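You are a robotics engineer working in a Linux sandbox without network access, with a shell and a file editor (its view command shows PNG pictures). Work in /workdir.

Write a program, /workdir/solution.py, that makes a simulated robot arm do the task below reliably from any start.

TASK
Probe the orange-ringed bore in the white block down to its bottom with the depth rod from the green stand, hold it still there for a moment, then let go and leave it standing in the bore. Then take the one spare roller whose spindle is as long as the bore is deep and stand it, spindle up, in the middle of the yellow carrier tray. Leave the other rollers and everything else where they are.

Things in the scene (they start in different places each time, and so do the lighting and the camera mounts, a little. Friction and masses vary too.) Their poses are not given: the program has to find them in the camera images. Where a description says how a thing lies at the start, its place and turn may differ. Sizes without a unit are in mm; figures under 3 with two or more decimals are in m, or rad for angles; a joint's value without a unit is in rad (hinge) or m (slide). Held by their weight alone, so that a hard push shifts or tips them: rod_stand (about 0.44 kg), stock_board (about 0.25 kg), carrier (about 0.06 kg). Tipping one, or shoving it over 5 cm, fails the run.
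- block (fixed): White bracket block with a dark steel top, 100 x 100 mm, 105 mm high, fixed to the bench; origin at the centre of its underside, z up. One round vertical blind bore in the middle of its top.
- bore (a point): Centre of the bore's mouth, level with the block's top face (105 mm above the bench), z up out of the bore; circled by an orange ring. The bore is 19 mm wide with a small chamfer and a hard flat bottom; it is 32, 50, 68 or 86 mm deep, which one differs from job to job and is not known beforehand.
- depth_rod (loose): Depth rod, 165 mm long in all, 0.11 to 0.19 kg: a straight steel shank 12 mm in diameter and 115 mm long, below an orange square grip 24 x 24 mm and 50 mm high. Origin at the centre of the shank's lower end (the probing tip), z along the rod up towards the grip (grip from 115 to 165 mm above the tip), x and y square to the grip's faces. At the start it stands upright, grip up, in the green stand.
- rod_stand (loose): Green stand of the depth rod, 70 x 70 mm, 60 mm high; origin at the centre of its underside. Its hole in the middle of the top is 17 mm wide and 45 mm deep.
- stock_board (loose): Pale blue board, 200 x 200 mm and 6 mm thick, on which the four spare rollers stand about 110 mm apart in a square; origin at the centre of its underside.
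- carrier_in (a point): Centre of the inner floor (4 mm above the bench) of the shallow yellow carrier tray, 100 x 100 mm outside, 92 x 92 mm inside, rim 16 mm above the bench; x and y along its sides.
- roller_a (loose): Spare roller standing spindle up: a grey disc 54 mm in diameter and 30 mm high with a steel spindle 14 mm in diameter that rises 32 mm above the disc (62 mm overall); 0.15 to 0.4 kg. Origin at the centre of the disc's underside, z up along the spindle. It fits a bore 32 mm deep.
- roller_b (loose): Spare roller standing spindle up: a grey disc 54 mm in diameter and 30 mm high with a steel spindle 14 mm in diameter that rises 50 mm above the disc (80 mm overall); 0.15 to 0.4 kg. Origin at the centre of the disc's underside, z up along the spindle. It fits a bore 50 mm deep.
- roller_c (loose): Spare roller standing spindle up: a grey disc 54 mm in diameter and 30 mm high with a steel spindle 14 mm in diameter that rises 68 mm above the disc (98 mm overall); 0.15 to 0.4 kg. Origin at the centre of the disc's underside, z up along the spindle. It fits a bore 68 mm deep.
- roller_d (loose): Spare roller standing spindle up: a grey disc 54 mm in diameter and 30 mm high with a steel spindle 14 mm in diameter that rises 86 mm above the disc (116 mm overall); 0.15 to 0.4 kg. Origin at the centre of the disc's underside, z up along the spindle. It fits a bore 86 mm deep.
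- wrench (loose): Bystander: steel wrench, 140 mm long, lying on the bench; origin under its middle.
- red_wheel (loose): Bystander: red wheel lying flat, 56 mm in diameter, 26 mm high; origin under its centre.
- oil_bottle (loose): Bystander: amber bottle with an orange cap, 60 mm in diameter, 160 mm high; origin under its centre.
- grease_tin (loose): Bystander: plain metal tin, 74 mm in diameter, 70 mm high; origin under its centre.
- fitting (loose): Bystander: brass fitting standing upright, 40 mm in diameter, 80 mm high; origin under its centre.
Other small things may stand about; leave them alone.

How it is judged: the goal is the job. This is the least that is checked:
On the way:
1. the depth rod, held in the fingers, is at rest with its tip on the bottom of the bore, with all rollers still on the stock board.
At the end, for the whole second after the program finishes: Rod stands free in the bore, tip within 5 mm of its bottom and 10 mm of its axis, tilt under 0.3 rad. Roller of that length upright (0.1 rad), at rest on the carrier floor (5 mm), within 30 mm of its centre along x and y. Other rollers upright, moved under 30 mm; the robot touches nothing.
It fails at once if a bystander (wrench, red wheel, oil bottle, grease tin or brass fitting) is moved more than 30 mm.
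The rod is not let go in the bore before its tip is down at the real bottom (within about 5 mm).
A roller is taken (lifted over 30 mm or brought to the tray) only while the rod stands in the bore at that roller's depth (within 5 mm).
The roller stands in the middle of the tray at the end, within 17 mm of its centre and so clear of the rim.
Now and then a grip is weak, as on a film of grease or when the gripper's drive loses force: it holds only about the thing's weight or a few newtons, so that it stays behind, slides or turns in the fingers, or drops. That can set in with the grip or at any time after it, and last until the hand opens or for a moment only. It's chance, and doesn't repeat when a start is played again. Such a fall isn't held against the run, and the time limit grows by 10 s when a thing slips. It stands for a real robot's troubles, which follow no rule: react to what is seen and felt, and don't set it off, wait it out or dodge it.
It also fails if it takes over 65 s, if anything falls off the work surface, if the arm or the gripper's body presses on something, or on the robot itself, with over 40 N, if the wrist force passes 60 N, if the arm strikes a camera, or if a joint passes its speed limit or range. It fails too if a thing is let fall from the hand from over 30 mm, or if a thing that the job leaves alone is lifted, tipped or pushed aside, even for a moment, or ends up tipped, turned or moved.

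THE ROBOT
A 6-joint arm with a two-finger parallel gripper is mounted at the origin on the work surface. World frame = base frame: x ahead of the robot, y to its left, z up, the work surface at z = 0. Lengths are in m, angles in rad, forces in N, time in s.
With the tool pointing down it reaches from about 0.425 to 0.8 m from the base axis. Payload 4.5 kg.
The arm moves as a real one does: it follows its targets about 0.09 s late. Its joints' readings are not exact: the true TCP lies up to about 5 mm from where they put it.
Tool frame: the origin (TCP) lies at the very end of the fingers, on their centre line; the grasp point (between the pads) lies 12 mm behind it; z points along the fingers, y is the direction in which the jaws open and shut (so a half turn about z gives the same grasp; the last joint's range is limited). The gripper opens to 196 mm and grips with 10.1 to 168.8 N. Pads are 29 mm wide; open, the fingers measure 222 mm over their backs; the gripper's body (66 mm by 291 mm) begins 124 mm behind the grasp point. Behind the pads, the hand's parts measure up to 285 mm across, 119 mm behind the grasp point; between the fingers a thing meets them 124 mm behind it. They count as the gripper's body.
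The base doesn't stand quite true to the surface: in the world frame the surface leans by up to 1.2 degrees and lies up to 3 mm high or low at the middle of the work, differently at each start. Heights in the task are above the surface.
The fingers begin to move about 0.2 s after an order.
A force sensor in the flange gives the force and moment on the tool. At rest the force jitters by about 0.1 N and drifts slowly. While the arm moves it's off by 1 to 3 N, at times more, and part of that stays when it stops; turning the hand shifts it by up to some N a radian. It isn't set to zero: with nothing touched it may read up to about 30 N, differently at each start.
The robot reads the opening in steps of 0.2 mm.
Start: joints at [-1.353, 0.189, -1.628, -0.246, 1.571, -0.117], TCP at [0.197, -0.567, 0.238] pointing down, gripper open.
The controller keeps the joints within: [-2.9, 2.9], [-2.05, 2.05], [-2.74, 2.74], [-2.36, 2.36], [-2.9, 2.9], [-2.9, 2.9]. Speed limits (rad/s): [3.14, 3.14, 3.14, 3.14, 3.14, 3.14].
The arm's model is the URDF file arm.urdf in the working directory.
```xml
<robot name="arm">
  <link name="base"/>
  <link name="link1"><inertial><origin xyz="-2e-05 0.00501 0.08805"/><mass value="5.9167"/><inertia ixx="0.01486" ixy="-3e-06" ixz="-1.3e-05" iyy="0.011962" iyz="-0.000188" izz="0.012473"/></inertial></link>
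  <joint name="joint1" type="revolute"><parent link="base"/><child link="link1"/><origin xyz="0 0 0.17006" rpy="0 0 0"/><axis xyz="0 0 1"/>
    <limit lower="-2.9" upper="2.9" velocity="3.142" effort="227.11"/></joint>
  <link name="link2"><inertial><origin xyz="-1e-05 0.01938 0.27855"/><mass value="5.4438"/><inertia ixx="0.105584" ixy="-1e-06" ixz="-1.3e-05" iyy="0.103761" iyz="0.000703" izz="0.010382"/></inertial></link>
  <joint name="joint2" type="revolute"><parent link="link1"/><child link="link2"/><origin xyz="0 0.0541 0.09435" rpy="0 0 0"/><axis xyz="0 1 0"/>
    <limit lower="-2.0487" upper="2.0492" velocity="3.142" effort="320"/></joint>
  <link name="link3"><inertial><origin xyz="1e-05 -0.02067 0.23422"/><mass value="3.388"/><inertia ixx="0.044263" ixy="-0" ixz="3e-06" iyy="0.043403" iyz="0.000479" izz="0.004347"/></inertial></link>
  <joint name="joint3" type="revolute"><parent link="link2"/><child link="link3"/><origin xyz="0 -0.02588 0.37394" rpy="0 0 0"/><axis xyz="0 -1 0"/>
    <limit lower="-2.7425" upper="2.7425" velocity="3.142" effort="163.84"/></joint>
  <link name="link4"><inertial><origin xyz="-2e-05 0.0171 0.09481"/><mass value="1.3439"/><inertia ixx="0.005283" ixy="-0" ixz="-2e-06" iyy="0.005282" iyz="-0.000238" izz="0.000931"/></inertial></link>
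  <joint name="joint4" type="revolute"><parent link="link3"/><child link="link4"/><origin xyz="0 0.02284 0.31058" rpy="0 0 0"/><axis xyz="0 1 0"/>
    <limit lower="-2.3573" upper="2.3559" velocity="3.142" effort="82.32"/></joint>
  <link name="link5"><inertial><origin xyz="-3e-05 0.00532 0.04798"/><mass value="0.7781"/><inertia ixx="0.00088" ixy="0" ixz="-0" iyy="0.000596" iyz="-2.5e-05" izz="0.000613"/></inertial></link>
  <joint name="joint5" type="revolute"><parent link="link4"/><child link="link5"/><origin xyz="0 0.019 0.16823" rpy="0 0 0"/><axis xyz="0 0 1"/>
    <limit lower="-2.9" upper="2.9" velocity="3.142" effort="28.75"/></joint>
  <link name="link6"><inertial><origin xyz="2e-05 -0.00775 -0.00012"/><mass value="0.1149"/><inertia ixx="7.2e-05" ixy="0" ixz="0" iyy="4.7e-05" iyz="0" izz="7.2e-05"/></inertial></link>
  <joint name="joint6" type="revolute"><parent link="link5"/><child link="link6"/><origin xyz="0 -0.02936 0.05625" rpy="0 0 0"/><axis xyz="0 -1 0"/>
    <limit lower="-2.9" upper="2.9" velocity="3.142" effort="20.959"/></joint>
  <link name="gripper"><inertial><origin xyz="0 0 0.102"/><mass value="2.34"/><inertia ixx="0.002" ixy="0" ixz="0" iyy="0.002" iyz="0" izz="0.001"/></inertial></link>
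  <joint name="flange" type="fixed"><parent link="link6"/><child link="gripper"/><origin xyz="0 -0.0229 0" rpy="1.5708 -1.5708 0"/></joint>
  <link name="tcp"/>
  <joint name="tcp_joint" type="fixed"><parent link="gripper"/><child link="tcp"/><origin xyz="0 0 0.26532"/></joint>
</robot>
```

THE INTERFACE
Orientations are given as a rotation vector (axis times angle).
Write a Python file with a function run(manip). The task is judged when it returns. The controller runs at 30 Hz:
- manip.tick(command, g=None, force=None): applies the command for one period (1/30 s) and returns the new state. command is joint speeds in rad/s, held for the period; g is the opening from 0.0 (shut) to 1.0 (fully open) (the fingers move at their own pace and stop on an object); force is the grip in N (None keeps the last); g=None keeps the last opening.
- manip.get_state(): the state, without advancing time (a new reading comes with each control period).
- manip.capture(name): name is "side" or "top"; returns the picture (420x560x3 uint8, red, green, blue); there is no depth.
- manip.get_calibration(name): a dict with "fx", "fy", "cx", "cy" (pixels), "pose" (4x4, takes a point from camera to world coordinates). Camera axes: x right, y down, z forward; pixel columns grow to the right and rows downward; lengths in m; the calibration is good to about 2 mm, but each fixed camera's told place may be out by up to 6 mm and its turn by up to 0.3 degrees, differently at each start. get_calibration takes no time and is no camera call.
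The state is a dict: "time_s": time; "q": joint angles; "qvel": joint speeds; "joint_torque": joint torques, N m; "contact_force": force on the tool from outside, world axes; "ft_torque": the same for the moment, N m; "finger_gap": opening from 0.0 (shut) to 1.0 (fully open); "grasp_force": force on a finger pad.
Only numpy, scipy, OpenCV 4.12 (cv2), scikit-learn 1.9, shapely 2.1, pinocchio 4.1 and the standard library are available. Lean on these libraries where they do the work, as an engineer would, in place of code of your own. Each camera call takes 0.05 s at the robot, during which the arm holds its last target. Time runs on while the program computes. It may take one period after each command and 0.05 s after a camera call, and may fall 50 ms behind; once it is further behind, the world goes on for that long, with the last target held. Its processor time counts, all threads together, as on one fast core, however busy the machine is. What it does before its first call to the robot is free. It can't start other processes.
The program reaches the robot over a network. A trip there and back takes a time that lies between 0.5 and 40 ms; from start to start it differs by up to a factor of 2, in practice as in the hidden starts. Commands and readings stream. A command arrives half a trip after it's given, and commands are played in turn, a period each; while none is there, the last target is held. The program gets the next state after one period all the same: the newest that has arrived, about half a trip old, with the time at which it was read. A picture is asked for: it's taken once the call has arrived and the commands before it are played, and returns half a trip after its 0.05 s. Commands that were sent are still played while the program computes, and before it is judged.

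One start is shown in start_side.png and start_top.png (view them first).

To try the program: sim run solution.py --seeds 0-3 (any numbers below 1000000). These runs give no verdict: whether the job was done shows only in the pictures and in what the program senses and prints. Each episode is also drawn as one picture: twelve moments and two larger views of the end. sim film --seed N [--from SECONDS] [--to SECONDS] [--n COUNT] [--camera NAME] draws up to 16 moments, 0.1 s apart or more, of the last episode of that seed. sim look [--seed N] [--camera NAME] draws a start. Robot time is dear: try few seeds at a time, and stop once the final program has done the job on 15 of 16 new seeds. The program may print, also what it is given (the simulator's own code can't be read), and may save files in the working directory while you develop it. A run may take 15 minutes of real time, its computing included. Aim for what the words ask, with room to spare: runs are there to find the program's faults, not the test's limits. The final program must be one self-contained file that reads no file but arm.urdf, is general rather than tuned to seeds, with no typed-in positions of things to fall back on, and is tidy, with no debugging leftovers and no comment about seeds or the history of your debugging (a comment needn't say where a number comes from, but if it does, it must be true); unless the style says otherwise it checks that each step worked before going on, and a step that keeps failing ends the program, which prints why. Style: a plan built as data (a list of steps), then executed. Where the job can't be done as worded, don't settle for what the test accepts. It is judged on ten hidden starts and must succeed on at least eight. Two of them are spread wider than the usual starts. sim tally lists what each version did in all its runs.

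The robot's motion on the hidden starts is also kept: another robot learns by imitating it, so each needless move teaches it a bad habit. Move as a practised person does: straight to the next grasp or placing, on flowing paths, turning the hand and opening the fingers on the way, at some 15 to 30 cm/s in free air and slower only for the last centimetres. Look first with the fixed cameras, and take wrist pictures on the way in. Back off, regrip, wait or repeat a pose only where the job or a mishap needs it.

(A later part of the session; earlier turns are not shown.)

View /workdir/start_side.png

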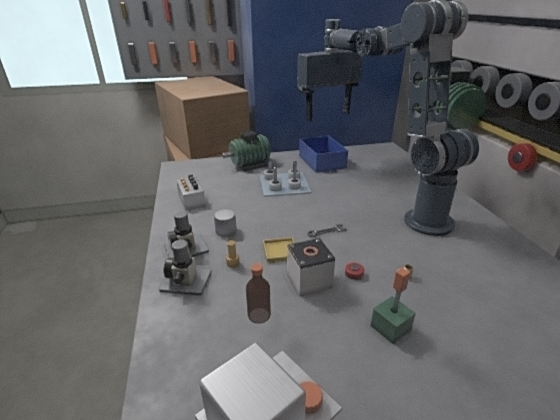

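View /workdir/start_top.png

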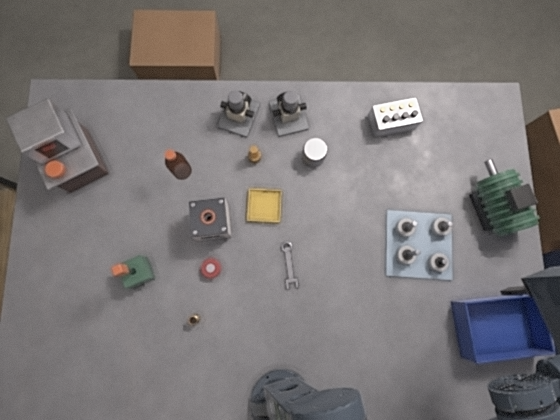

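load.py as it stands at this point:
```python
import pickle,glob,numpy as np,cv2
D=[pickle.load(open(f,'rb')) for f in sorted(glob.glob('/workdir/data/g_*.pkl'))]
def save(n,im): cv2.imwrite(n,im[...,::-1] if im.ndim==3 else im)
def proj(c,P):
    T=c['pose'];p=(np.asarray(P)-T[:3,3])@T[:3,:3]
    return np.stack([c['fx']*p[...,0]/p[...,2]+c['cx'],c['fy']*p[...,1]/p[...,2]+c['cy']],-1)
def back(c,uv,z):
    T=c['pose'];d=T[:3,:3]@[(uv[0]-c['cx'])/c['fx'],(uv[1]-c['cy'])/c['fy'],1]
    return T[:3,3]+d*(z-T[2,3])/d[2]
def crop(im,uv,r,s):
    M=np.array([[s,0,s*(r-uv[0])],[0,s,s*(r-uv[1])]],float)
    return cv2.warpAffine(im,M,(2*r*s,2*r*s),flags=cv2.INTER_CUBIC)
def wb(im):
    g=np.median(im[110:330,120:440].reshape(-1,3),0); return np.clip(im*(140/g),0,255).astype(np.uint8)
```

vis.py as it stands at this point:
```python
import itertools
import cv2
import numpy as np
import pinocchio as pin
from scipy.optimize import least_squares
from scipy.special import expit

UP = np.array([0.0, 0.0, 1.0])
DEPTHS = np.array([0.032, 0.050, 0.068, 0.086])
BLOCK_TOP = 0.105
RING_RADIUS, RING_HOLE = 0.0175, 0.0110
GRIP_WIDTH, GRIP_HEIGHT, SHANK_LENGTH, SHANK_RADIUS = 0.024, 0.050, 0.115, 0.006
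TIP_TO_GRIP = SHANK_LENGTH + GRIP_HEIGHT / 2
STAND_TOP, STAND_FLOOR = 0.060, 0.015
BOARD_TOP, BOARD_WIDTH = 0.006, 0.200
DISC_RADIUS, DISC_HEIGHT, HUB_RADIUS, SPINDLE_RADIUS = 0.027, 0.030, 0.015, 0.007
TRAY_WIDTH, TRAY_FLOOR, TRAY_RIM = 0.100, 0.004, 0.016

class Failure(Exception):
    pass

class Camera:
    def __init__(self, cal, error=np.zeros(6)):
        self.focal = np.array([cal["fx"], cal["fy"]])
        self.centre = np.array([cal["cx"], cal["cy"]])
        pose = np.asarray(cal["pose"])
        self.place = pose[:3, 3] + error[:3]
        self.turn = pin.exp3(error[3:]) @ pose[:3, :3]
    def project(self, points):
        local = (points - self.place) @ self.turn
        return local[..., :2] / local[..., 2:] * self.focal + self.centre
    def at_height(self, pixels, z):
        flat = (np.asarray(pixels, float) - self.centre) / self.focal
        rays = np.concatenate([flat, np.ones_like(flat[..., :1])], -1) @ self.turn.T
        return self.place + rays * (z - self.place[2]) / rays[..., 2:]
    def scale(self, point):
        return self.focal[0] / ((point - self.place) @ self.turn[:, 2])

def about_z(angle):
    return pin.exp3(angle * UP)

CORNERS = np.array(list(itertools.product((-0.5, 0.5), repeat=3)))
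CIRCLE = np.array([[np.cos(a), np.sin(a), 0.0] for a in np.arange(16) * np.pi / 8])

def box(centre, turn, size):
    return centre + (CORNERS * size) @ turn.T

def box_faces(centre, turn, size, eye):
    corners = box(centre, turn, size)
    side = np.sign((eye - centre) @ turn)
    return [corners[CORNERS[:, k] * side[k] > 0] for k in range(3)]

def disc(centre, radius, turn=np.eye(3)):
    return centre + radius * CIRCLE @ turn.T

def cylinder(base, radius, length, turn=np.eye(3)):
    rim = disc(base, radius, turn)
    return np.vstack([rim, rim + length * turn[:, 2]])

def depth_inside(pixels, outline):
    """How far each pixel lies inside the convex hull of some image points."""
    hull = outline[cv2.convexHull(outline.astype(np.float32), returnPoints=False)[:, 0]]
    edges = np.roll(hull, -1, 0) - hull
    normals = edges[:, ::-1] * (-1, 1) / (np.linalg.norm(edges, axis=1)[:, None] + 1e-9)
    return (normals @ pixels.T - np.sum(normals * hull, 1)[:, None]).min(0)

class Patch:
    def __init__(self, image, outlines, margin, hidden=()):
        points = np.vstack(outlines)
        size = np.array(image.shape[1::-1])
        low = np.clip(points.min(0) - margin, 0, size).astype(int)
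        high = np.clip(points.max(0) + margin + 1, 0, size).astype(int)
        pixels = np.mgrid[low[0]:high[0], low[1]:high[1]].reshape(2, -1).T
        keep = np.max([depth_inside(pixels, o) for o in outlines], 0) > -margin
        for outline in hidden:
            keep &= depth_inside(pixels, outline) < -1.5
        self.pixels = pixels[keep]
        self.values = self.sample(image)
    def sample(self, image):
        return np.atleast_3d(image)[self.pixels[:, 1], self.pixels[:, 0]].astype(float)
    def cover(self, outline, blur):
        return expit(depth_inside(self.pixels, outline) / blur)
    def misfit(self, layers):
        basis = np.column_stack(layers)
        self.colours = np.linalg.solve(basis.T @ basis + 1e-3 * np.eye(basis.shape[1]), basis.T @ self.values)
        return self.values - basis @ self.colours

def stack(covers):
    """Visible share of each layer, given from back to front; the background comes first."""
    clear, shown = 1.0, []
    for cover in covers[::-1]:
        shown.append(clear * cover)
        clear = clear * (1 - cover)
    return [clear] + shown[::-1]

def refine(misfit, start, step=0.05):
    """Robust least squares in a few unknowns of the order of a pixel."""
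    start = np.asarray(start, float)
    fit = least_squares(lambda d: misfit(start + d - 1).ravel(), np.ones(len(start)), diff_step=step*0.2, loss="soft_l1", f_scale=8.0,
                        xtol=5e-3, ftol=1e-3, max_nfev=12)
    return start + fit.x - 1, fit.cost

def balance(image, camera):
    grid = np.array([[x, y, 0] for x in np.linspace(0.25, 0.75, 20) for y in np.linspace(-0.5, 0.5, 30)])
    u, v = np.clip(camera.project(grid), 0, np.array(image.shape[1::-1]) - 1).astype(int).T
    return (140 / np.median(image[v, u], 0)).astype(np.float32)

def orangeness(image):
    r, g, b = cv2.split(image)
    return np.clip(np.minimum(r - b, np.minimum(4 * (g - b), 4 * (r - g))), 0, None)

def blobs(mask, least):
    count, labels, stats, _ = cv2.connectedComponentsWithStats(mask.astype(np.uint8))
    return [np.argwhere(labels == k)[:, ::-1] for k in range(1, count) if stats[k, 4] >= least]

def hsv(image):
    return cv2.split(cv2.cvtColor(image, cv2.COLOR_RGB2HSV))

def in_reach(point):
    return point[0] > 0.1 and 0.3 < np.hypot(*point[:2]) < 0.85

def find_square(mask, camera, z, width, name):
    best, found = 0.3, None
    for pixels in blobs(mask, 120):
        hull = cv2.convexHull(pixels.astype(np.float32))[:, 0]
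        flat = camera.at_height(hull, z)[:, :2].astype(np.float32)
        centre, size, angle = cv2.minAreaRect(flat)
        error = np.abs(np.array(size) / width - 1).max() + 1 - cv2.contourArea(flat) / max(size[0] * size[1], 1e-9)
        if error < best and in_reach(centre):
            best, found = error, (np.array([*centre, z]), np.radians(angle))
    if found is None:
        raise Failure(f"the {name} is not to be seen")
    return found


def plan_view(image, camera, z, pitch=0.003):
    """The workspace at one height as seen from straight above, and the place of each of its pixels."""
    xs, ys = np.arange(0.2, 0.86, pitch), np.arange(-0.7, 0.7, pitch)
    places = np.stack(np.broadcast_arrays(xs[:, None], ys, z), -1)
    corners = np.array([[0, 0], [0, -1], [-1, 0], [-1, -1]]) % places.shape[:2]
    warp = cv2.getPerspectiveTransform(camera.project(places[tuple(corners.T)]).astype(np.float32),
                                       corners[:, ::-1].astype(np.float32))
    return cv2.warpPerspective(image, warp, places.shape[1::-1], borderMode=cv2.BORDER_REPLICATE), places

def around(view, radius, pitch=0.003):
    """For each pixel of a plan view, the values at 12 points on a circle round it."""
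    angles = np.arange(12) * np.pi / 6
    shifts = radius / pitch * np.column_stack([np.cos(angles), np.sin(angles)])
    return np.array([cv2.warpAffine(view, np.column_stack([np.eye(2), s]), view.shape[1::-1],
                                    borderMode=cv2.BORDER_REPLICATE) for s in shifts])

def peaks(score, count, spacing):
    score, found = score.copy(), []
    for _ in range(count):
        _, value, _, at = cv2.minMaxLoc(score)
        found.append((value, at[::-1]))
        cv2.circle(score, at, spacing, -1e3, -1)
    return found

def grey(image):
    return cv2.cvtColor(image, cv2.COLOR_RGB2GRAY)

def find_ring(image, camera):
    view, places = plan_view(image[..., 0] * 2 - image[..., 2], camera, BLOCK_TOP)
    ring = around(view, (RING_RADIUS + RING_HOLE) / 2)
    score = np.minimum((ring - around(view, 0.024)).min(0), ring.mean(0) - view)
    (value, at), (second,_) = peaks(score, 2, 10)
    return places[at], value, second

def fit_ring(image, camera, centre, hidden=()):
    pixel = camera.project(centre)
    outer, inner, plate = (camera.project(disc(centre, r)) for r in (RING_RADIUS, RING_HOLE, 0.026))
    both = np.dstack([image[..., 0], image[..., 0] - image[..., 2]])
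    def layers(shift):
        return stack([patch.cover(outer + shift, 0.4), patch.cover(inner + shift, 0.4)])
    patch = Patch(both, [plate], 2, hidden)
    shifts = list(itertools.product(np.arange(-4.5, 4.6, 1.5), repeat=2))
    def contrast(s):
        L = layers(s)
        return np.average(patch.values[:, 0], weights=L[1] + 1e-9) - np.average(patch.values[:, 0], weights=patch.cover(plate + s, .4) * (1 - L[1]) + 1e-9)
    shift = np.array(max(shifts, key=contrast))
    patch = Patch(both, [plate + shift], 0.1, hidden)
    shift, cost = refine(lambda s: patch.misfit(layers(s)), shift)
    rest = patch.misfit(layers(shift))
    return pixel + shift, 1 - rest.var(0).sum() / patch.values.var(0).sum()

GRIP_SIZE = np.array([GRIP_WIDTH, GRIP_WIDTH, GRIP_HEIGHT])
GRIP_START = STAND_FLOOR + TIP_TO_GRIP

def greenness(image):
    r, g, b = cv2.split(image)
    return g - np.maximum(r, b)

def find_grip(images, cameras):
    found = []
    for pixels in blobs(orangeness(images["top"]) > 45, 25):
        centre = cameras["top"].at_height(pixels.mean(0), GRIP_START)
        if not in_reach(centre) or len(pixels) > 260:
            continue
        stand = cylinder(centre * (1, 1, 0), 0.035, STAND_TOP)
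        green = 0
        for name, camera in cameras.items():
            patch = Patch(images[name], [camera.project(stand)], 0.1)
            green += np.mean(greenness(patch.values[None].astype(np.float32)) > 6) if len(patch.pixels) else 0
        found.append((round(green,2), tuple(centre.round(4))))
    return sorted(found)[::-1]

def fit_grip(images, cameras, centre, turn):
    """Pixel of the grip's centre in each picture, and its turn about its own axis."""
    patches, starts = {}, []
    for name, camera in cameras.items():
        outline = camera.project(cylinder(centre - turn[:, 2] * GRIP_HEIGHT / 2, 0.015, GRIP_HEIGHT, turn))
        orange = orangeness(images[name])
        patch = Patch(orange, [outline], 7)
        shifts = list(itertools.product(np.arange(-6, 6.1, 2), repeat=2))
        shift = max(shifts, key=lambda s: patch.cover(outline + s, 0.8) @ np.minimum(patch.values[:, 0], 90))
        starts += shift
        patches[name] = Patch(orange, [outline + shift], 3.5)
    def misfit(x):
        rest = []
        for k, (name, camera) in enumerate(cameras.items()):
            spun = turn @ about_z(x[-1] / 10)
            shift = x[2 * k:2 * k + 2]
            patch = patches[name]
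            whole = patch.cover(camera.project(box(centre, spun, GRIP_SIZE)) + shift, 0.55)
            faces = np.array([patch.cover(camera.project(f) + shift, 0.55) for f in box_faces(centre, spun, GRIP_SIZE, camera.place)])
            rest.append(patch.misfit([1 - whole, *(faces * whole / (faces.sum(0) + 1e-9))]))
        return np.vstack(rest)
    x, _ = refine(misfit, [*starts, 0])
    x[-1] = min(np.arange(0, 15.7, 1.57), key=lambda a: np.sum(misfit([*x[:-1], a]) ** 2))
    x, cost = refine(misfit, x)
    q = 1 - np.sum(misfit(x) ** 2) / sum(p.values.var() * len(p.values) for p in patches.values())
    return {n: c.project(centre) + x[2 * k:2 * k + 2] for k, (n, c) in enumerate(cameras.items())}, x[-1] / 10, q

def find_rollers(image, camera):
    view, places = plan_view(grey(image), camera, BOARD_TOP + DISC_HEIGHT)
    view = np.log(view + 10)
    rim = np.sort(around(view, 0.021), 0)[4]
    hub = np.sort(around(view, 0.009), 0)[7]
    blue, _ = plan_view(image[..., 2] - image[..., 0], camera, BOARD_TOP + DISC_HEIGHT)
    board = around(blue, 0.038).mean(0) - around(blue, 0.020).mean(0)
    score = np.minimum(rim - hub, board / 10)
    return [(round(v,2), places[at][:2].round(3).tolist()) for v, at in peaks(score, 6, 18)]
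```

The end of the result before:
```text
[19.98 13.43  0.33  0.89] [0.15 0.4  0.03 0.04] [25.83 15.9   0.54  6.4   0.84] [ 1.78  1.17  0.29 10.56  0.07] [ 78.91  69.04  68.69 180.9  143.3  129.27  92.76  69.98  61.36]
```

```bash
cd /workdir; python - <<'E'
s=open('vis.py').read()
s=s.replace("0.0175, 0.0110","0.020, 0.0134")
s=s[:s.index("def find_ring")]+'''
def warmth(image):
    return 3 * image[..., 0] - 2 * image[..., 1]

def shifts_within(reach, step):
    return np.array(list(itertools.product(np.arange(-reach, reach + 0.01, step), repeat=2)))

def fit_ring(image, camera, centre, reach, hidden=()):
    outer, inner, plate = (camera.project(disc(centre, r)) for r in (RING_RADIUS, RING_HOLE, 0.030))
    shifts = shifts_within(reach, 1)
    def circle(values, radius):
        at = (camera.project(disc(centre, radius)) + shifts[:, None]).astype(np.float32)
        return cv2.remap(values, at, None, cv2.INTER_LINEAR)
    warm = warmth(image)
    ring = circle(warm, (RING_RADIUS + RING_HOLE) / 2)
    contrast = np.minimum(np.median(ring - circle(warm, 0.028), 1), np.median(ring - circle(warm, 0.005), 1))
    shift = shifts[np.argmax(contrast)]
    patch = Patch(image, [plate + shift], 0.1, hidden)
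    def misfit(s):
        return patch.misfit(stack([patch.cover(outer + s, 0.35), patch.cover(inner + s, 0.35)]))
    shift, _ = refine(misfit, shift)
    return camera.project(centre) + shift, 1 - misfit(shift).var(0).sum() / patch.values.var(0).sum()

def find_bore(image, camera):
    view, places = plan_view(warmth(image), camera, BLOCK_TOP)
    ring = around(view, (RING_RADIUS + RING_HOLE) / 2)
    score = np.minimum((ring - around(view, 0.028)).min(0), ring.min(0) - view)
    fits = [fit_ring(image, camera, places[at], 1) for _, at in peaks(score, 2, 10)]
    return max(fits, key=lambda f: f[1]), [(round(v),round(f[1],2)) for (v,_),f in zip(peaks(score, 2, 10),fits)]

'''+s[s.index("GRIP_SIZE ="):s.index("def find_rollers")]+'''
def find_rollers(image, camera):
    z = BOARD_TOP + DISC_HEIGHT
    view, places = plan_view(np.log(grey(image) + 10), camera, z)
    blue, _ = plan_view(image[..., 2] - image[..., 0], camera, z)
    contrast = np.sort(around(view, 0.021), 0)[4] - np.sort(around(view, 0.009), 0)[7]
    on_board = (around(blue, 0.038).mean(0) - around(blue, 0.020).mean(0)) / 10
    candidates = [(value, places[at]) for value, at in peaks(np.minimum(contrast, on_board), 9, 18)]
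    square = np.array([1, 1, 1, 1, 2 ** 0.5, 2 ** 0.5]) * 0.110
    def merit(group):
        values, spots = zip(*group)
        return min(values) + np.mean(values) - 10 * np.abs(np.sort(pdist(spots)) - square).max()
    group = max(itertools.combinations(candidates, 4), key=merit)
    return [spot for _, spot in group], merit(group)

def roller_outlines(camera, hub, length):
    shapes = (cylinder(hub, DISC_RADIUS, -DISC_HEIGHT), disc(hub, DISC_RADIUS), disc(hub, HUB_RADIUS),
              cylinder(hub, SPINDLE_RADIUS, length), disc(hub + length * UP, SPINDLE_RADIUS))
    return [camera.project(shape) for shape in shapes]

def fit_hub(image, camera, hub, shift=(0, 0)):
    outlines = roller_outlines(camera, hub, DEPTHS[0])[:4]
    upper = camera.project(cylinder(hub + 0.022 * UP, SPINDLE_RADIUS / 2, 0.05))
    patch = Patch(image, [outlines[1] + shift], 1.5, [upper + shift])
    shift, _ = refine(lambda s: patch.misfit(stack([patch.cover(o + s, 0.35) for o in outlines])), shift)
    return camera.project(hub) + shift

def match_hubs(image, camera, hubs):
    shifts = shifts_within(9, 1)
    light = np.log(grey(image) + 10)
    def circles(radius):
        points = np.vstack([camera.project(disc(hub, radius)) for hub in hubs])
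        return cv2.remap(light, (points + shifts[:, None]).astype(np.float32), None, cv2.INTER_LINEAR).mean(1)
    shift = shifts[np.argmax(circles(0.023) - circles(0.009))]
    return [fit_hub(image, camera, hub, shift) for hub in hubs]

ORDERS = np.array(list(itertools.permutations(range(4))))

def spindle_costs(image, camera, hubs, pixels):
    """How badly each of the 24 ways of dealing the four lengths to the rollers explains a picture."""
    shifts = [pixel - camera.project(hub) for hub, pixel in zip(hubs, pixels)]
    outlines = [[[o + s for o in roller_outlines(camera, hub, length)] for length in DEPTHS]
                for hub, s in zip(hubs, shifts)]
    longest = [o[-1][3] for o in outlines]
    patch = Patch(image, longest, 2.0)
    unknown = Patch(image, longest, 1.0).pixels
    mask = np.zeros(image.shape[:2], np.uint8)
    mask[unknown[:, 1], unknown[:, 0]] = 1
    behind = patch.sample(cv2.inpaint(np.clip(image * 0.7, 0, 255).astype(np.uint8), mask, 2, cv2.INPAINT_NS)) / 0.7
    covers = [[[patch.cover(o, 0.35) for o in parts] for parts in roller] for roller in outlines]
    far_to_near = np.argsort([camera.scale(hub) for hub in hubs])
    frames = []
    for hub, pixel in zip(hubs, pixels):
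        axis = camera.project(hub + 0.05 * UP) - camera.project(hub)
        along = (patch.pixels - pixel) @ axis / (axis @ axis)
        across = (patch.pixels - pixel) @ (axis[::-1] * (1, -1)) / np.linalg.norm(axis)
        frames.append((np.exp(-2 * np.clip(along, 0, None)), np.clip(across / 2, -1, 1)))
    costs = []
    seen = patch.values
    for order in ORDERS:
        shown = stack([c for k in far_to_near for c in covers[k][order[k]]])
        parts = np.reshape(shown[1:], (4, 5, -1))
        foot, across = np.transpose([frames[k] for k in far_to_near], (1, 0, 2))
        spindle = parts[:, 3]
        layers = [*parts.sum(0), (spindle * foot).sum(0), (spindle * across).sum(0), (spindle * across ** 2).sum(0),
                  *(SOFT * parts.reshape(20, -1))]
        patch.values = seen - shown[0][:, None] * behind
        rest = patch.misfit(layers)
        costs.append(np.log1p(np.mean(rest ** 2, 1) / SC ** 2).sum())
    return np.array(costs) - min(costs)
SOFT=0.03;SC=8
'''
s=s.replace("from scipy.special","from scipy.spatial.distance import pdist\nfrom scipy.special")
open('vis.py','w').write(s)
E
cat > t5.py <<'E'
from load import D,crop,save
from vis import *
import time,pickle
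np.set_printoptions(precision=1,suppress=True,linewidth=200)
out=[];S=[];T=[]
for i,d in enumerate(D):
    cams={n:Camera(d[n+'_cal']) for n in('top','side')};ims={}
    for n in cams: im=np.mean(d[n],0).astype(np.float32);ims[n]=im*balance(im,cams[n])
    (u,q),inf=find_bore(ims['top'],cams['top']);P=cams['top'].at_height(u,.105)
    u2,q2=fit_ring(ims['side'],cams['side'],P,9)
    t=time.process_time()
    H,m=find_rollers(ims['top'],cams['top'])
    pt=[fit_hub(ims['top'],cams['top'],h) for h in H];H=[cams['top'].at_height(p,.036) for p in pt]
    ps=match_hubs(ims['side'],cams['side'],H)
    t1=time.process_time()
    a=spindle_costs(ims['top'],cams['top'],H,pt);b=spindle_costs(ims['side'],cams['side'],H,ps)
    c=a+b;o=ORDERS[c.argmin()]
    e=np.array(ps)-cams['side'].project(np.array(H))
    print(i,inf,'%.2f'%q2,'m %.2f'%m,np.abs(e-e.mean(0)).max(0),ORDERS[a.argmin()],np.sort(a)[1].round(),ORDERS[b.argmin()],np.sort(b)[1].round(),o,(np.sort(c)[1]-c.min()).round(),'' if a.argmin()==b.argmin() else 'DIFF','%.2f %.2f'%(t1-t,time.process_time()-t1))
    out.append((ims,H,pt,ps))
    for L,n,p,r,s in((S,'side',ps,28,7),(T,'top',pt,39,5)):
        ctr=np.mean(p,0)+((0,-6) if n=='side' else (3,0));im=np.clip(crop(ims[n],ctr,r,s)*1.3-30,0,255).astype(np.uint8)
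        for k in range(4):
            tip=p[k]+cams[n].project(H[k]+DEPTHS[o[k]]*UP)-cams[n].project(H[k])
            for w,col in((p[k],(0,255,0)),(tip,(255,0,0))): cv2.circle(im,tuple(((w-ctr+r)*s).round().astype(int)),2,col,-1)
        cv2.putText(im,str(i),(5,20),0,.7,(255,255,0),2);L.append(im)
pickle.dump(out,open('/tmp/r.pkl','wb'))
for j in (0,1):
  save('/tmp/s%d.png'%j,np.vstack([np.hstack(S[i:i+5]) for i in range(20*j,20*j+20,5)]))
  save('/tmp/t%d.png'%j,np.vstack([np.hstack(T[i:i+5]) for i in range(20*j,20*j+20,5)]))
E
OMP_NUM_THREADS=1 python t5.py
```

View /tmp/s0.png

```text
0 [(133, np.float64(0.78)), (64, np.float64(0.65))] 0.88 m 1.25 [0.4 0.3] [3 1 2 0] 63.0 [3 1 2 0] 7.0 [3 1 2 0] 87.0  0.13 0.04
1 [(116, np.float64(0.92)), (73, np.float64(0.62))] 0.83 m 1.34 [0.3 0.2] [2 1 0 3] 89.0 [2 1 0 3] 4.0 [2 1 0 3] 107.0  0.13 0.04
2 [(118, np.float64(0.93)), (86, np.float64(0.62))] 0.84 m 1.58 [0.1 0.2] [1 2 0 3] 58.0 [1 2 0 3] 15.0 [1 2 0 3] 86.0  0.15 0.04
3 [(102, np.float64(0.84)), (72, np.float64(0.61))] 0.82 m 1.43 [0.1 0.3] [2 0 3 1] 41.0 [2 0 3 1] 30.0 [2 0 3 1] 82.0  0.13 0.04
4 [(103, np.float64(0.89)), (87, np.float64(0.5))] 0.78 m 1.53 [0.2 0.3] [0 1 3 2] 7.0 [0 1 2 3] 10.0 [0 1 2 3] 3.0 DIFF 0.13 0.04
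5 [(101, np.float64(0.5)), (80, np.float64(0.76))] 0.89 m 1.53 [0.1 0.3] [3 0 2 1] 28.0 [3 0 2 1] 43.0 [3 0 2 1] 78.0  0.14 0.04
6 [(105, np.float64(0.91)), (78, np.float64(0.66))] 0.91 m 1.11 [0.3 0.2] [1 2 0 3] 52.0 [1 2 0 3] 42.0 [1 2 0 3] 94.0  0.13 0.04
7 [(118, np.float64(0.91)), (72, np.float64(0.83))] 0.76 m 1.01 [0.2 0.2] [1 0 3 2] 53.0 [1 0 3 2] 14.0 [1 0 3 2] 100.0  0.14 0.04
8 [(98, np.float64(0.9)), (91, np.float64(0.6))] 0.84 m 1.73 [0.1 0.2] [3 0 2 1] 59.0 [3 0 2 1] 41.0 [3 0 2 1] 100.0  0.13 0.04
9 [(139, np.float64(0.87)), (66, np.float64(0.78))] 0.83 m 1.42 [0.2 0.3] [2 0 1 3] 69.0 [2 0 1 3] 20.0 [2 0 1 3] 104.0  0.13 0.04
10 [(84, np.float64(0.85)), (71, np.float64(0.6))] 0.87 m 1.41 [0.2 0.2] [3 2 1 0] 101.0 [2 3 1 0] 2.0 [3 2 1 0] 103.0 DIFF 0.13 0.04
11 [(96, np.float64(0.88)), (40, np.float64(0.81))] 0.86 m 1.33 [0.1 0.1] [2 0 3 1] 38.0 [3 0 2 1] 10.0 [2 0 3 1] 55.0 DIFF 0.14 0.04
12 [(87, np.float64(0.89)), (59, np.float64(0.78))] 0.78 m 0.81 [0.2 0.2] [1 2 3 0] 138.0 [1 2 3 0] 102.0 [1 2 3 0] 273.0  0.14 0.04
13 [(93, np.float64(0.88)), (64, np.float64(0.83))] 0.79 m 1.20 [0.1 0.4] [0 3 2 1] 49.0 [0 3 2 1] 19.0 [0 3 2 1] 83.0  0.12 0.04
14 [(93, np.float64(0.86)), (54, np.float64(0.81))] 0.83 m 0.71 [0.1 0.1] [1 2 3 0] 102.0 [1 2 3 0] 43.0 [1 2 3 0] 149.0  0.12 0.03
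15 [(89, np.float64(0.91)), (70, np.float64(0.53))] 0.80 m 1.28 [0.1 0.3] [0 1 3 2] 5.0 [0 1 2 3] 33.0 [0 1 2 3] 28.0 DIFF 0.12 0.03
16 [(133, np.float64(0.86)), (59, np.float64(0.64))] 0.74 m 1.06 [0.1 0.3] [3 1 0 2] 127.0 [3 1 0 2] 46.0 [3 1 0 2] 219.0  0.10 0.03
17 [(102, np.float64(0.89)), (88, np.float64(0.57))] 0.89 m 1.41 [0.4 0.1] [0 3 2 1] 173.0 [0 3 2 1] 18.0 [0 3 2 1] 227.0  0.11 0.03
18 [(85, np.float64(0.85)), (74, np.float64(0.61))] 0.88 m 1.46 [0.1 0.3] [2 1 0 3] 29.0 [2 1 0 3] 35.0 [2 1 0 3] 64.0  0.12 0.03
19 [(95, np.float64(0.87)), (60, np.float64(0.67))] 0.76 m 0.85 [0.2 0.2] [2 3 1 0] 77.0 [2 3 1 0] 73.0 [2 3 1 0] 150.0  0.12 0.03
20 [(119, np.float64(0.84)), (67, np.float64(0.85))] 0.48 m 0.76 [0.2 0.3] [0 3 1 2] 46.0 [0 3 1 2] 22.0 [0 3 1 2] 74.0  0.11 0.03
21 [(75, np.float64(0.86)), (58, np.float64(0.72))] 0.86 m 1.46 [0.2 0.3] [0 3 2 1] 49.0 [0 3 2 1] 16.0 [0 3 2 1] 65.0  0.10 0.03
22 [(111, np.float64(0.9)), (81, np.float64(0.73))] 0.86 m 1.36 [0.3 0.2] [2 0 1 3] 56.0 [3 0 1 2] 3.0 [2 0 1 3] 73.0 DIFF 0.11 0.03
23 [(121, np.float64(0.91)), (73, np.float64(0.82))] 0.87 m 1.16 [0.  0.4] [1 0 2 3] 39.0 [2 0 3 1] 0.0 [1 0 2 3] 54.0 DIFF 0.11 0.03
24 [(103, np.float64(0.89)), (54, np.float64(0.75))] 0.83 m 1.64 [0.3 0.1] [0 1 3 2] 93.0 [0 1 3 2] 44.0 [0 1 3 2] 137.0  0.10 0.03
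25 [(95, np.float64(0.89)), (77, np.float64(0.66))] 0.92 m 0.98 [0.3 0.3] [1 2 0 3] 48.0 [1 2 0 3] 40.0 [1 2 0 3] 102.0  0.11 0.03
26 [(139, np.float64(0.84)), (86, np.float64(0.57))] 0.86 m 1.28 [0.3 0.1] [2 1 3 0] 68.0 [3 1 2 0] 4.0 [2 1 3 0] 115.0 DIFF 0.11 0.03
27 [(100, np.float64(0.86)), (47, np.float64(0.57))] 0.89 m 1.59 [0.2 0.2] [1 2 3 0] 73.0 [1 2 3 0] 16.0 [1 2 3 0] 89.0  0.11 0.03
28 [(135, np.float64(0.93)), (85, np.float64(0.71))] 0.85 m 1.40 [0.4 0.2] [0 1 3 2] 104.0 [0 1 3 2] 12.0 [0 1 3 2] 135.0  0.11 0.03
29 [(96, np.float64(0.88)), (86, np.float64(0.73))] 0.77 m 1.50 [0.3 0.2] [1 3 2 0] 10.0 [2 1 3 0] 10.0 [1 3 2 0] 31.0 DIFF 0.11 0.03
30 [(127, np.float64(0.87)), (77, np.float64(0.74))] 0.84 m 1.05 [0.2 0.2] [1 3 2 0] 131.0 [1 3 2 0] 82.0 [1 3 2 0] 215.0  0.11 0.03
31 [(90, np.float64(0.86)), (69, np.float64(0.73))] 0.84 m 1.74 [0.1 0.2] [0 2 3 1] 20.0 [0 2 3 1] 32.0 [0 2 3 1] 52.0  0.11 0.03
32 [(80, np.float64(0.84)), (63, np.float64(0.8))] 0.87 m 1.62 [0.3 0.2] [0 1 3 2] 16.0 [0 1 3 2] 37.0 [0 1 3 2] 53.0  0.11 0.03
33 [(106, np.float64(0.87)), (76, np.float64(0.68))] 0.84 m 1.16 [0.2 0.2] [1 2 0 3] 71.0 [1 2 0 3] 0.0 [1 2 0 3] 80.0  0.11 0.03
34 [(82, np.float64(0.65)), (79, np.float64(0.84))] 0.88 m 1.11 [0.3 0.2] [1 2 0 3] 55.0 [1 2 0 3] 11.0 [1 2 0 3] 72.0  0.12 0.03
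35 [(97, np.float64(0.91)), (74, np.float64(0.76))] 0.88 m 0.87 [0.1 0.1] [0 3 1 2] 74.0 [0 3 1 2] 18.0 [0 3 1 2] 126.0  0.12 0.03
36 [(124, np.float64(0.42)), (119, np.float64(0.91))] 0.79 m 1.57 [0.1 0.2] [0 2 1 3] 110.0 [0 2 1 3] 13.0 [0 2 1 3] 143.0  0.11 0.03
37 [(117, np.float64(0.9)), (94, np.float64(0.74))] 0.92 m 1.33 [0.1 0.2] [3 0 1 2] 30.0 [3 0 1 2] 22.0 [3 0 1 2] 68.0  0.12 0.03
38 [(113, np.float64(0.87)), (85, np.float64(0.72))] 0.91 m 0.89 [0.1 0.2] [1 0 2 3] 137.0 [1 0 2 3] 7.0 [1 0 2 3] 144.0  0.12 0.03
39 [(115, np.float64(0.87)), (77, np.float64(0.81))] 0.89 m 0.99 [0.3 0.1] [1 3 0 2] 246.0 [1 3 0 2] 24.0 [1 3 0 2] 290.0  0.12 0.03
```

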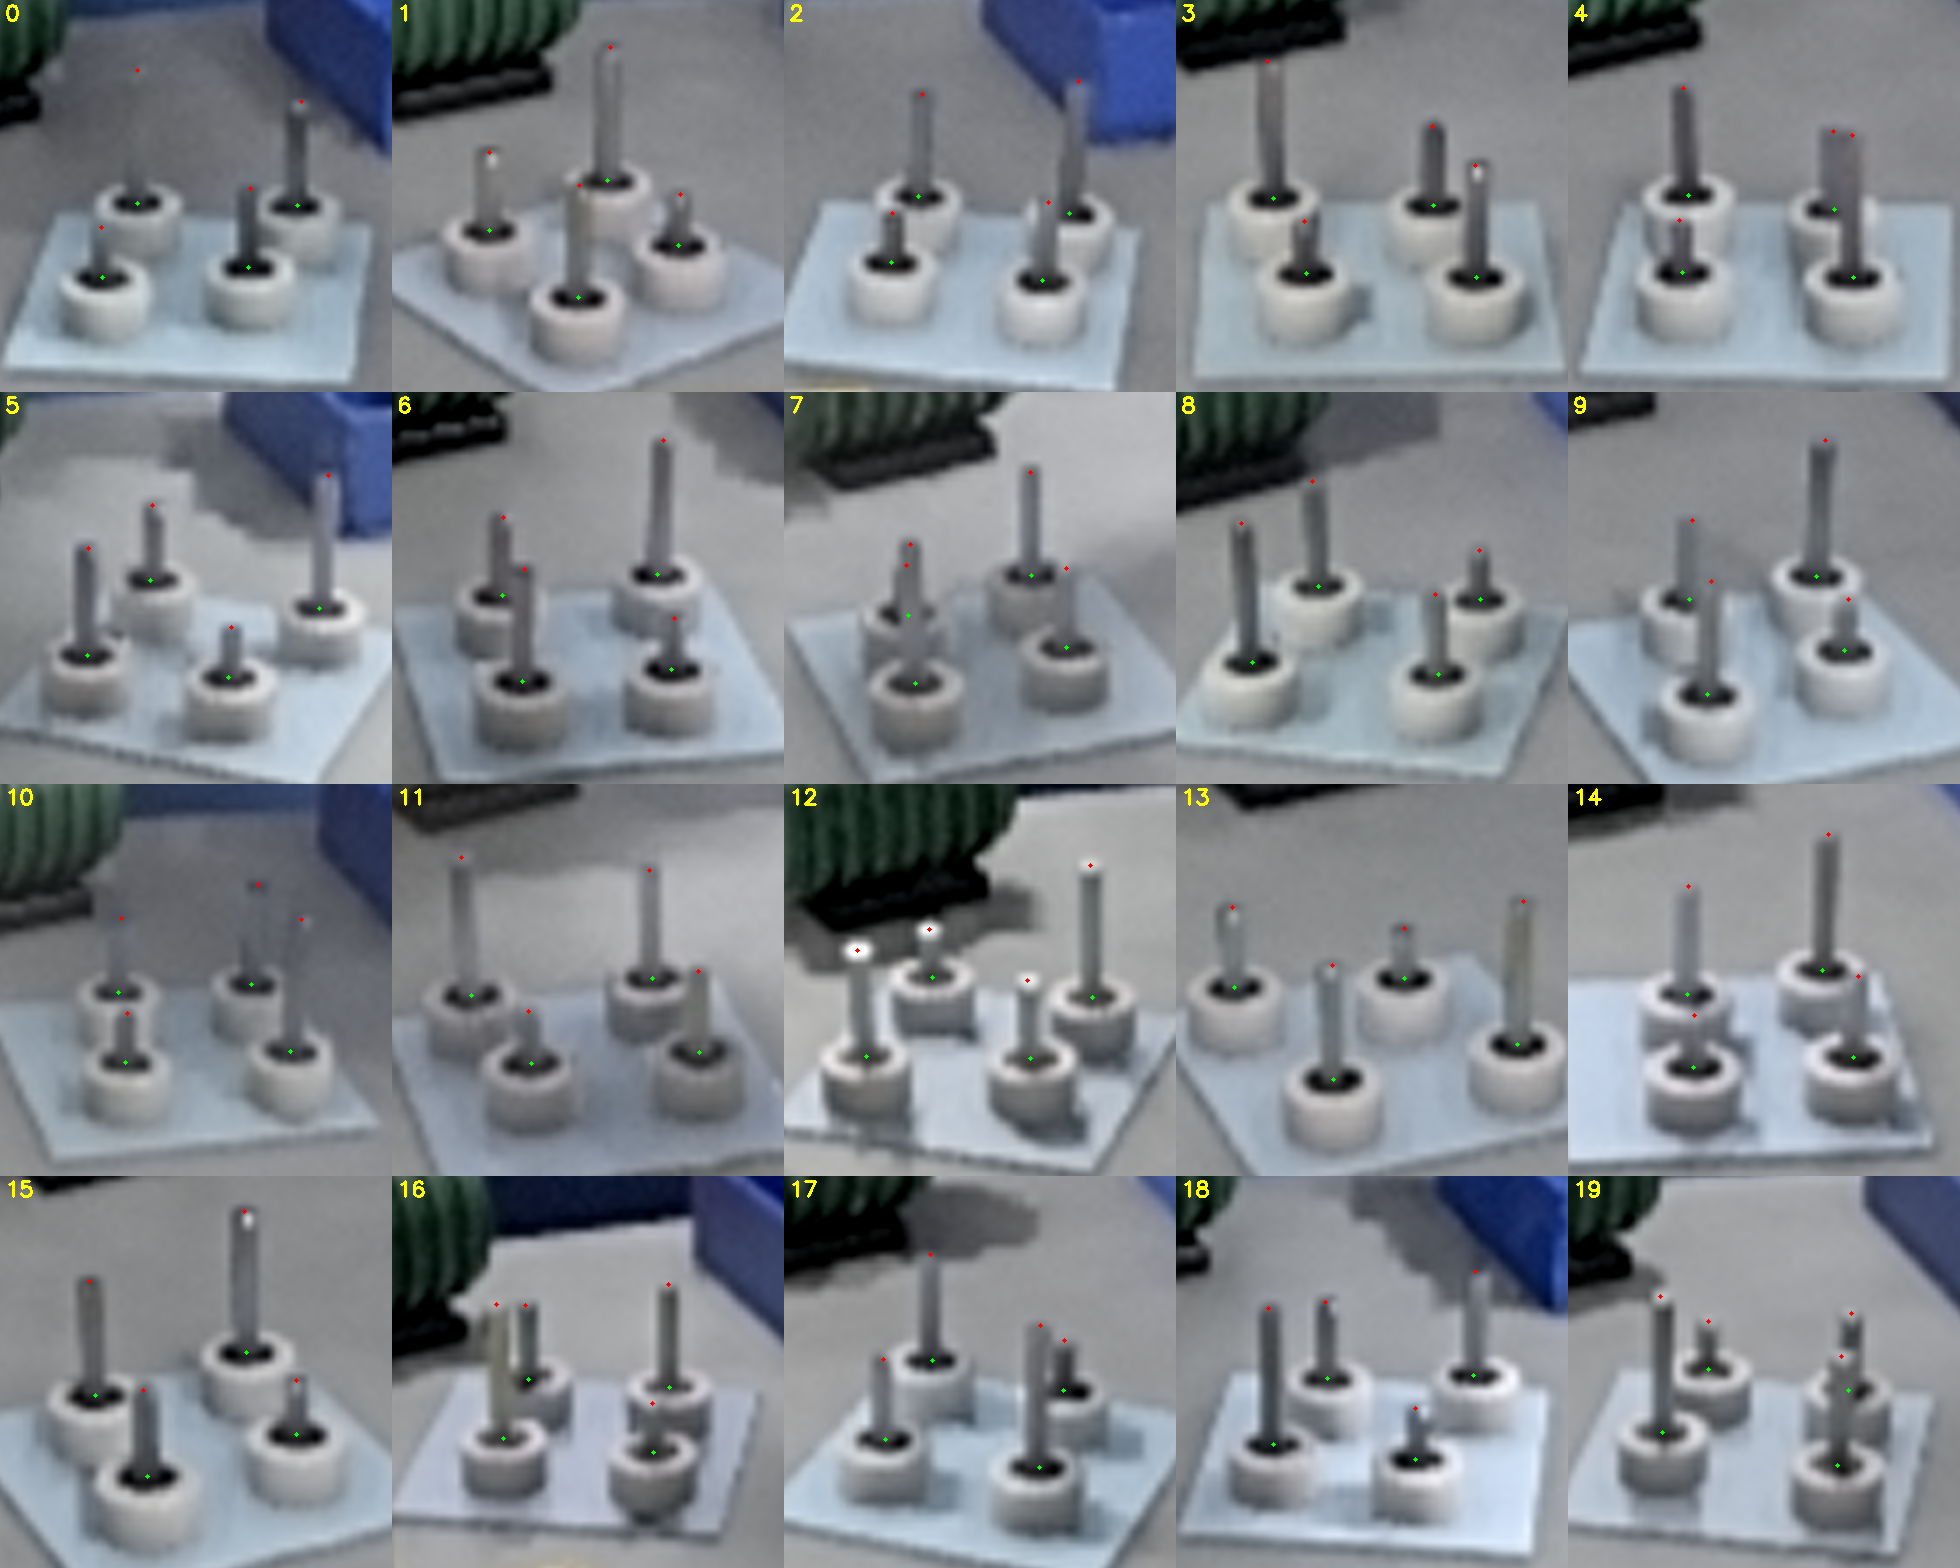

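View /tmp/s1.png

```bash
cd /workdir; cat > t6.py <<'E'
from load import D
import vis,pickle,numpy as np,itertools
from vis import *
out=pickle.load(open('/tmp/r.pkl','rb'))
src=open('vis.py').read()
def ev(rep):
    s=src
    for a,b in rep: assert a in s,a; s=s.replace(a,b)
    g={};exec(s,g)
    A=[];B=[]
    for d,(ims,H,pt,ps) in zip(D,out):
        A.append(g['spindle_costs'](ims['top'],Camera(d['top_cal']),H,pt));B.append(g['spindle_costs'](ims['side'],Camera(d['side_cal']),H,ps))
    return np.array(A),np.array(B)
A,B=ev([]);tr=(A+B).argmin(1)
def mg(C):
    C=C.copy();t=C[np.arange(40),tr].copy();C[np.arange(40),tr]=1e9;m=C.min(1)-t;return (np.sort(m)[:5]/np.median(m)).round(2),np.median(m).round()
for rep in [[],[('SC=8','SC=4')],[('SC=8','SC=16')],[('SOFT=0.03','SOFT=0.003')],[('SOFT=0.03','SOFT=0.01')],[('SOFT=0.03','SOFT=1')],[('longest, 1.0','longest, 0.5')],[('longest, 1.0','longest, 1.5')],[('longest, 2.0','longest, 1.0')],[('INPAINT_NS','INPAINT_TELEA')],[('mask, 2,','mask, 1,')],[('cover(o, 0.35) for o in parts','cover(o, 0.25) for o in parts')],[('cover(o, 0.35) for o in parts','cover(o, 0.45) for o in parts')],[('0.030, 0.015, 0.007','0.030, 0.014, 0.007')],[('0.030, 0.015, 0.007','0.030, 0.016, 0.007')],[('0.030, 0.015, 0.007','0.030, 0.015, 0.0065')]]:
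    A,B=ev(rep);print(rep,*mg(A),*mg(B),*mg(A+B))
E
OMP_NUM_THREADS=1 python t6.py
```

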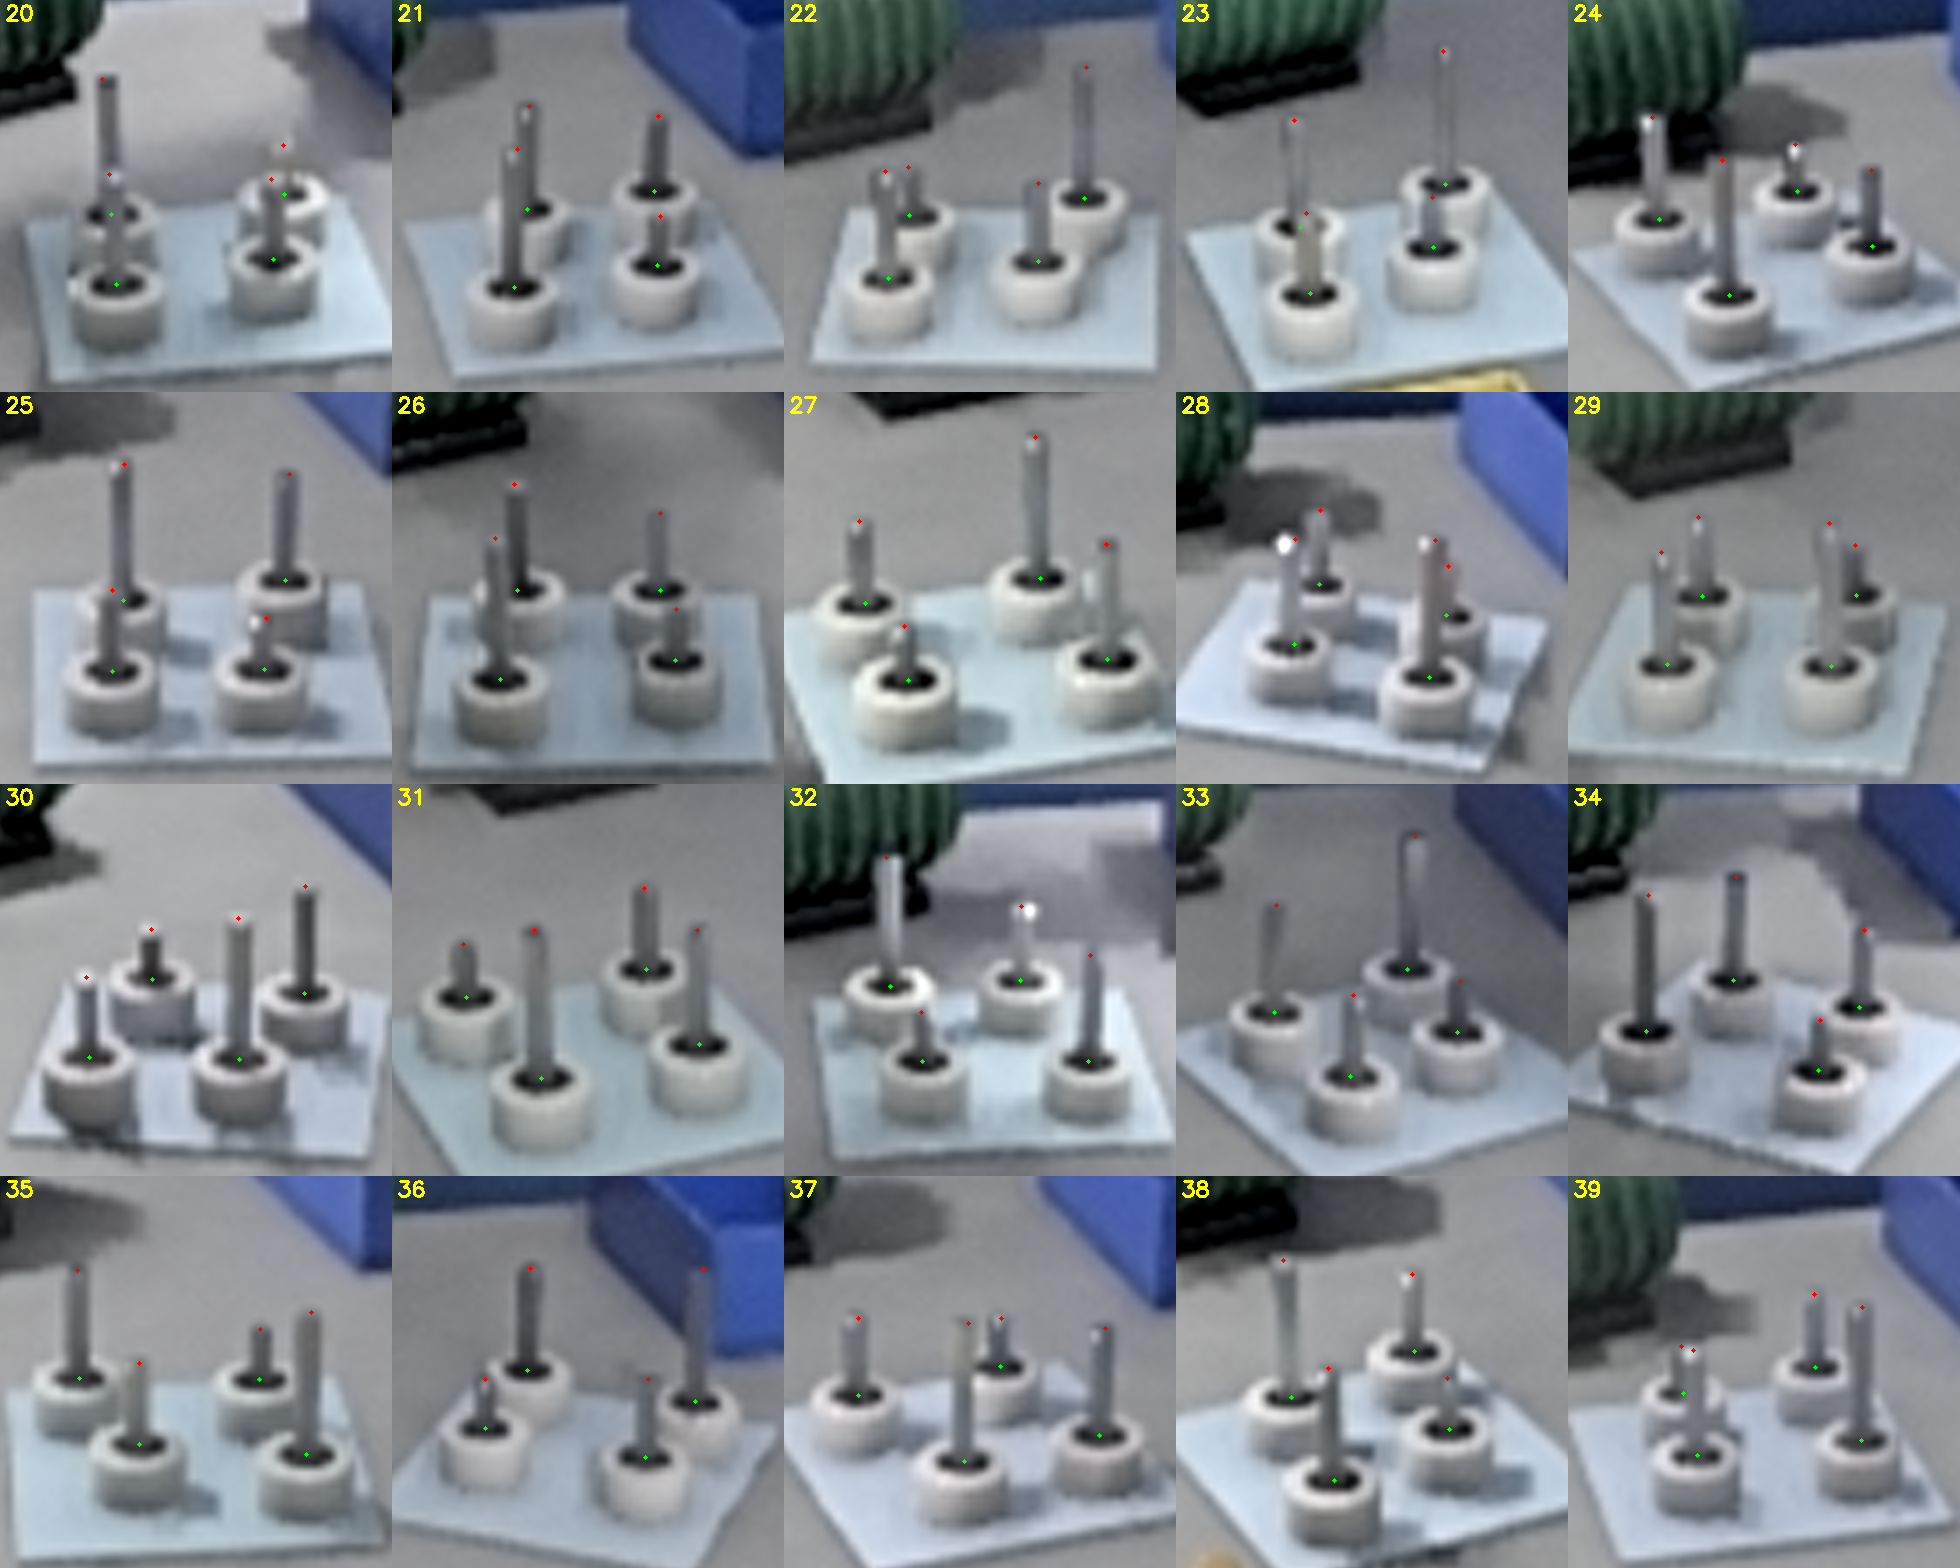

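```text
[] [-0.12 -0.08  0.17  0.27  0.34] 59.0 [-0.66 -0.56 -0.54 -0.22 -0.16] 19.0 [0.03 0.3  0.34 0.56 0.58] 92.0
[('SC=8', 'SC=4')] [-0.1  -0.01  0.17  0.28  0.34] 88.0 [-0.86 -0.71 -0.58 -0.31 -0.06] 29.0 [0.14 0.31 0.4  0.56 0.57] 136.0
[('SC=8', 'SC=16')] [-0.15 -0.14  0.15  0.24  0.31] 32.0 [-0.82 -0.71 -0.66 -0.45 -0.33] 9.0 [-0.1   0.27  0.27  0.52  0.53] 51.0
[('SOFT=0.03', 'SOFT=0.003')] [-0.92 -0.14 -0.07  0.26  0.29] 58.0 [-0.73 -0.38 -0.12 -0.03  0.03] 26.0 [-0.11 -0.01  0.42  0.51  0.53] 88.0
[('SOFT=0.03', 'SOFT=0.01')] [-0.11 -0.09  0.23  0.32  0.39] 61.0 [-0.44 -0.16 -0.15 -0.11 -0.07] 24.0 [0.09 0.42 0.44 0.59 0.6 ] 97.0
[('SOFT=0.03', 'SOFT=1')] [-0.13 -0.09  0.15  0.23  0.35] 57.0 [-1.6  -0.77 -0.69 -0.26 -0.22] 18.0 [0.02 0.29 0.31 0.44 0.51] 92.0
[('longest, 1.0', 'longest, 0.5')] [-0.08 -0.02  0.17  0.29  0.31] 57.0 [-0.67 -0.57 -0.51 -0.26 -0.16] 20.0 [0.15 0.31 0.32 0.52 0.53] 92.0
[('longest, 1.0', 'longest, 1.5')] [-0.14 -0.14  0.16  0.27  0.36] 59.0 [-1.92 -0.92 -0.57 -0.52 -0.43] 16.0 [-0.05  0.1   0.27  0.59  0.59] 89.0
[('longest, 2.0', 'longest, 1.0')] [-0.1  -0.09  0.19  0.29  0.32] 62.0 [-0.56 -0.48 -0.39 -0.26 -0.1 ] 19.0 [0.06 0.3  0.34 0.53 0.56] 93.0
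[('INPAINT_NS', 'INPAINT_TELEA')] [-0.14 -0.12  0.17  0.3   0.34] 61.0 [-0.56 -0.4  -0.38 -0.3  -0.05] 18.0 [0.03 0.26 0.37 0.58 0.59] 93.0
[('mask, 2,', 'mask, 1,')] [-0.06 -0.02  0.14  0.32  0.32] 60.0 [-0.71 -0.63 -0.59 -0.43 -0.38] 19.0 [0.09 0.31 0.38 0.54 0.55] 93.0
[('cover(o, 0.35) for o in parts', 'cover(o, 0.25) for o in parts')] [-0.14 -0.07  0.2   0.3   0.38] 56.0 [-0.84 -0.5  -0.41 -0.35 -0.24] 21.0 [0.15 0.32 0.33 0.57 0.61] 93.0
[('cover(o, 0.35) for o in parts', 'cover(o, 0.45) for o in parts')] [-0.18 -0.01  0.16  0.18  0.28] 58.0 [-0.58 -0.58 -0.4  -0.3  -0.12] 16.0 [-0.05  0.31  0.36  0.46  0.5 ] 87.0
[('0.030, 0.015, 0.007', '0.030, 0.014, 0.007')] [-0.13 -0.05  0.11  0.12  0.38] 56.0 [-0.55 -0.51 -0.5  -0.22 -0.13] 19.0 [0.04 0.34 0.41 0.59 0.61] 90.0
[('0.030, 0.015, 0.007', '0.030, 0.016, 0.007')] [-0.12 -0.1   0.23  0.29  0.31] 63.0 [-0.76 -0.62 -0.54 -0.25 -0.22] 19.0 [0.02 0.27 0.29 0.56 0.56] 90.0
[('0.030, 0.015, 0.007', '0.030, 0.015, 0.0065')] [-0.16 -0.11  0.13  0.35  0.39] 59.0 [-0.6  -0.32 -0.27 -0.22 -0.01] 20.0 [0.13 0.3  0.32 0.57 0.6 ] 94.0
```

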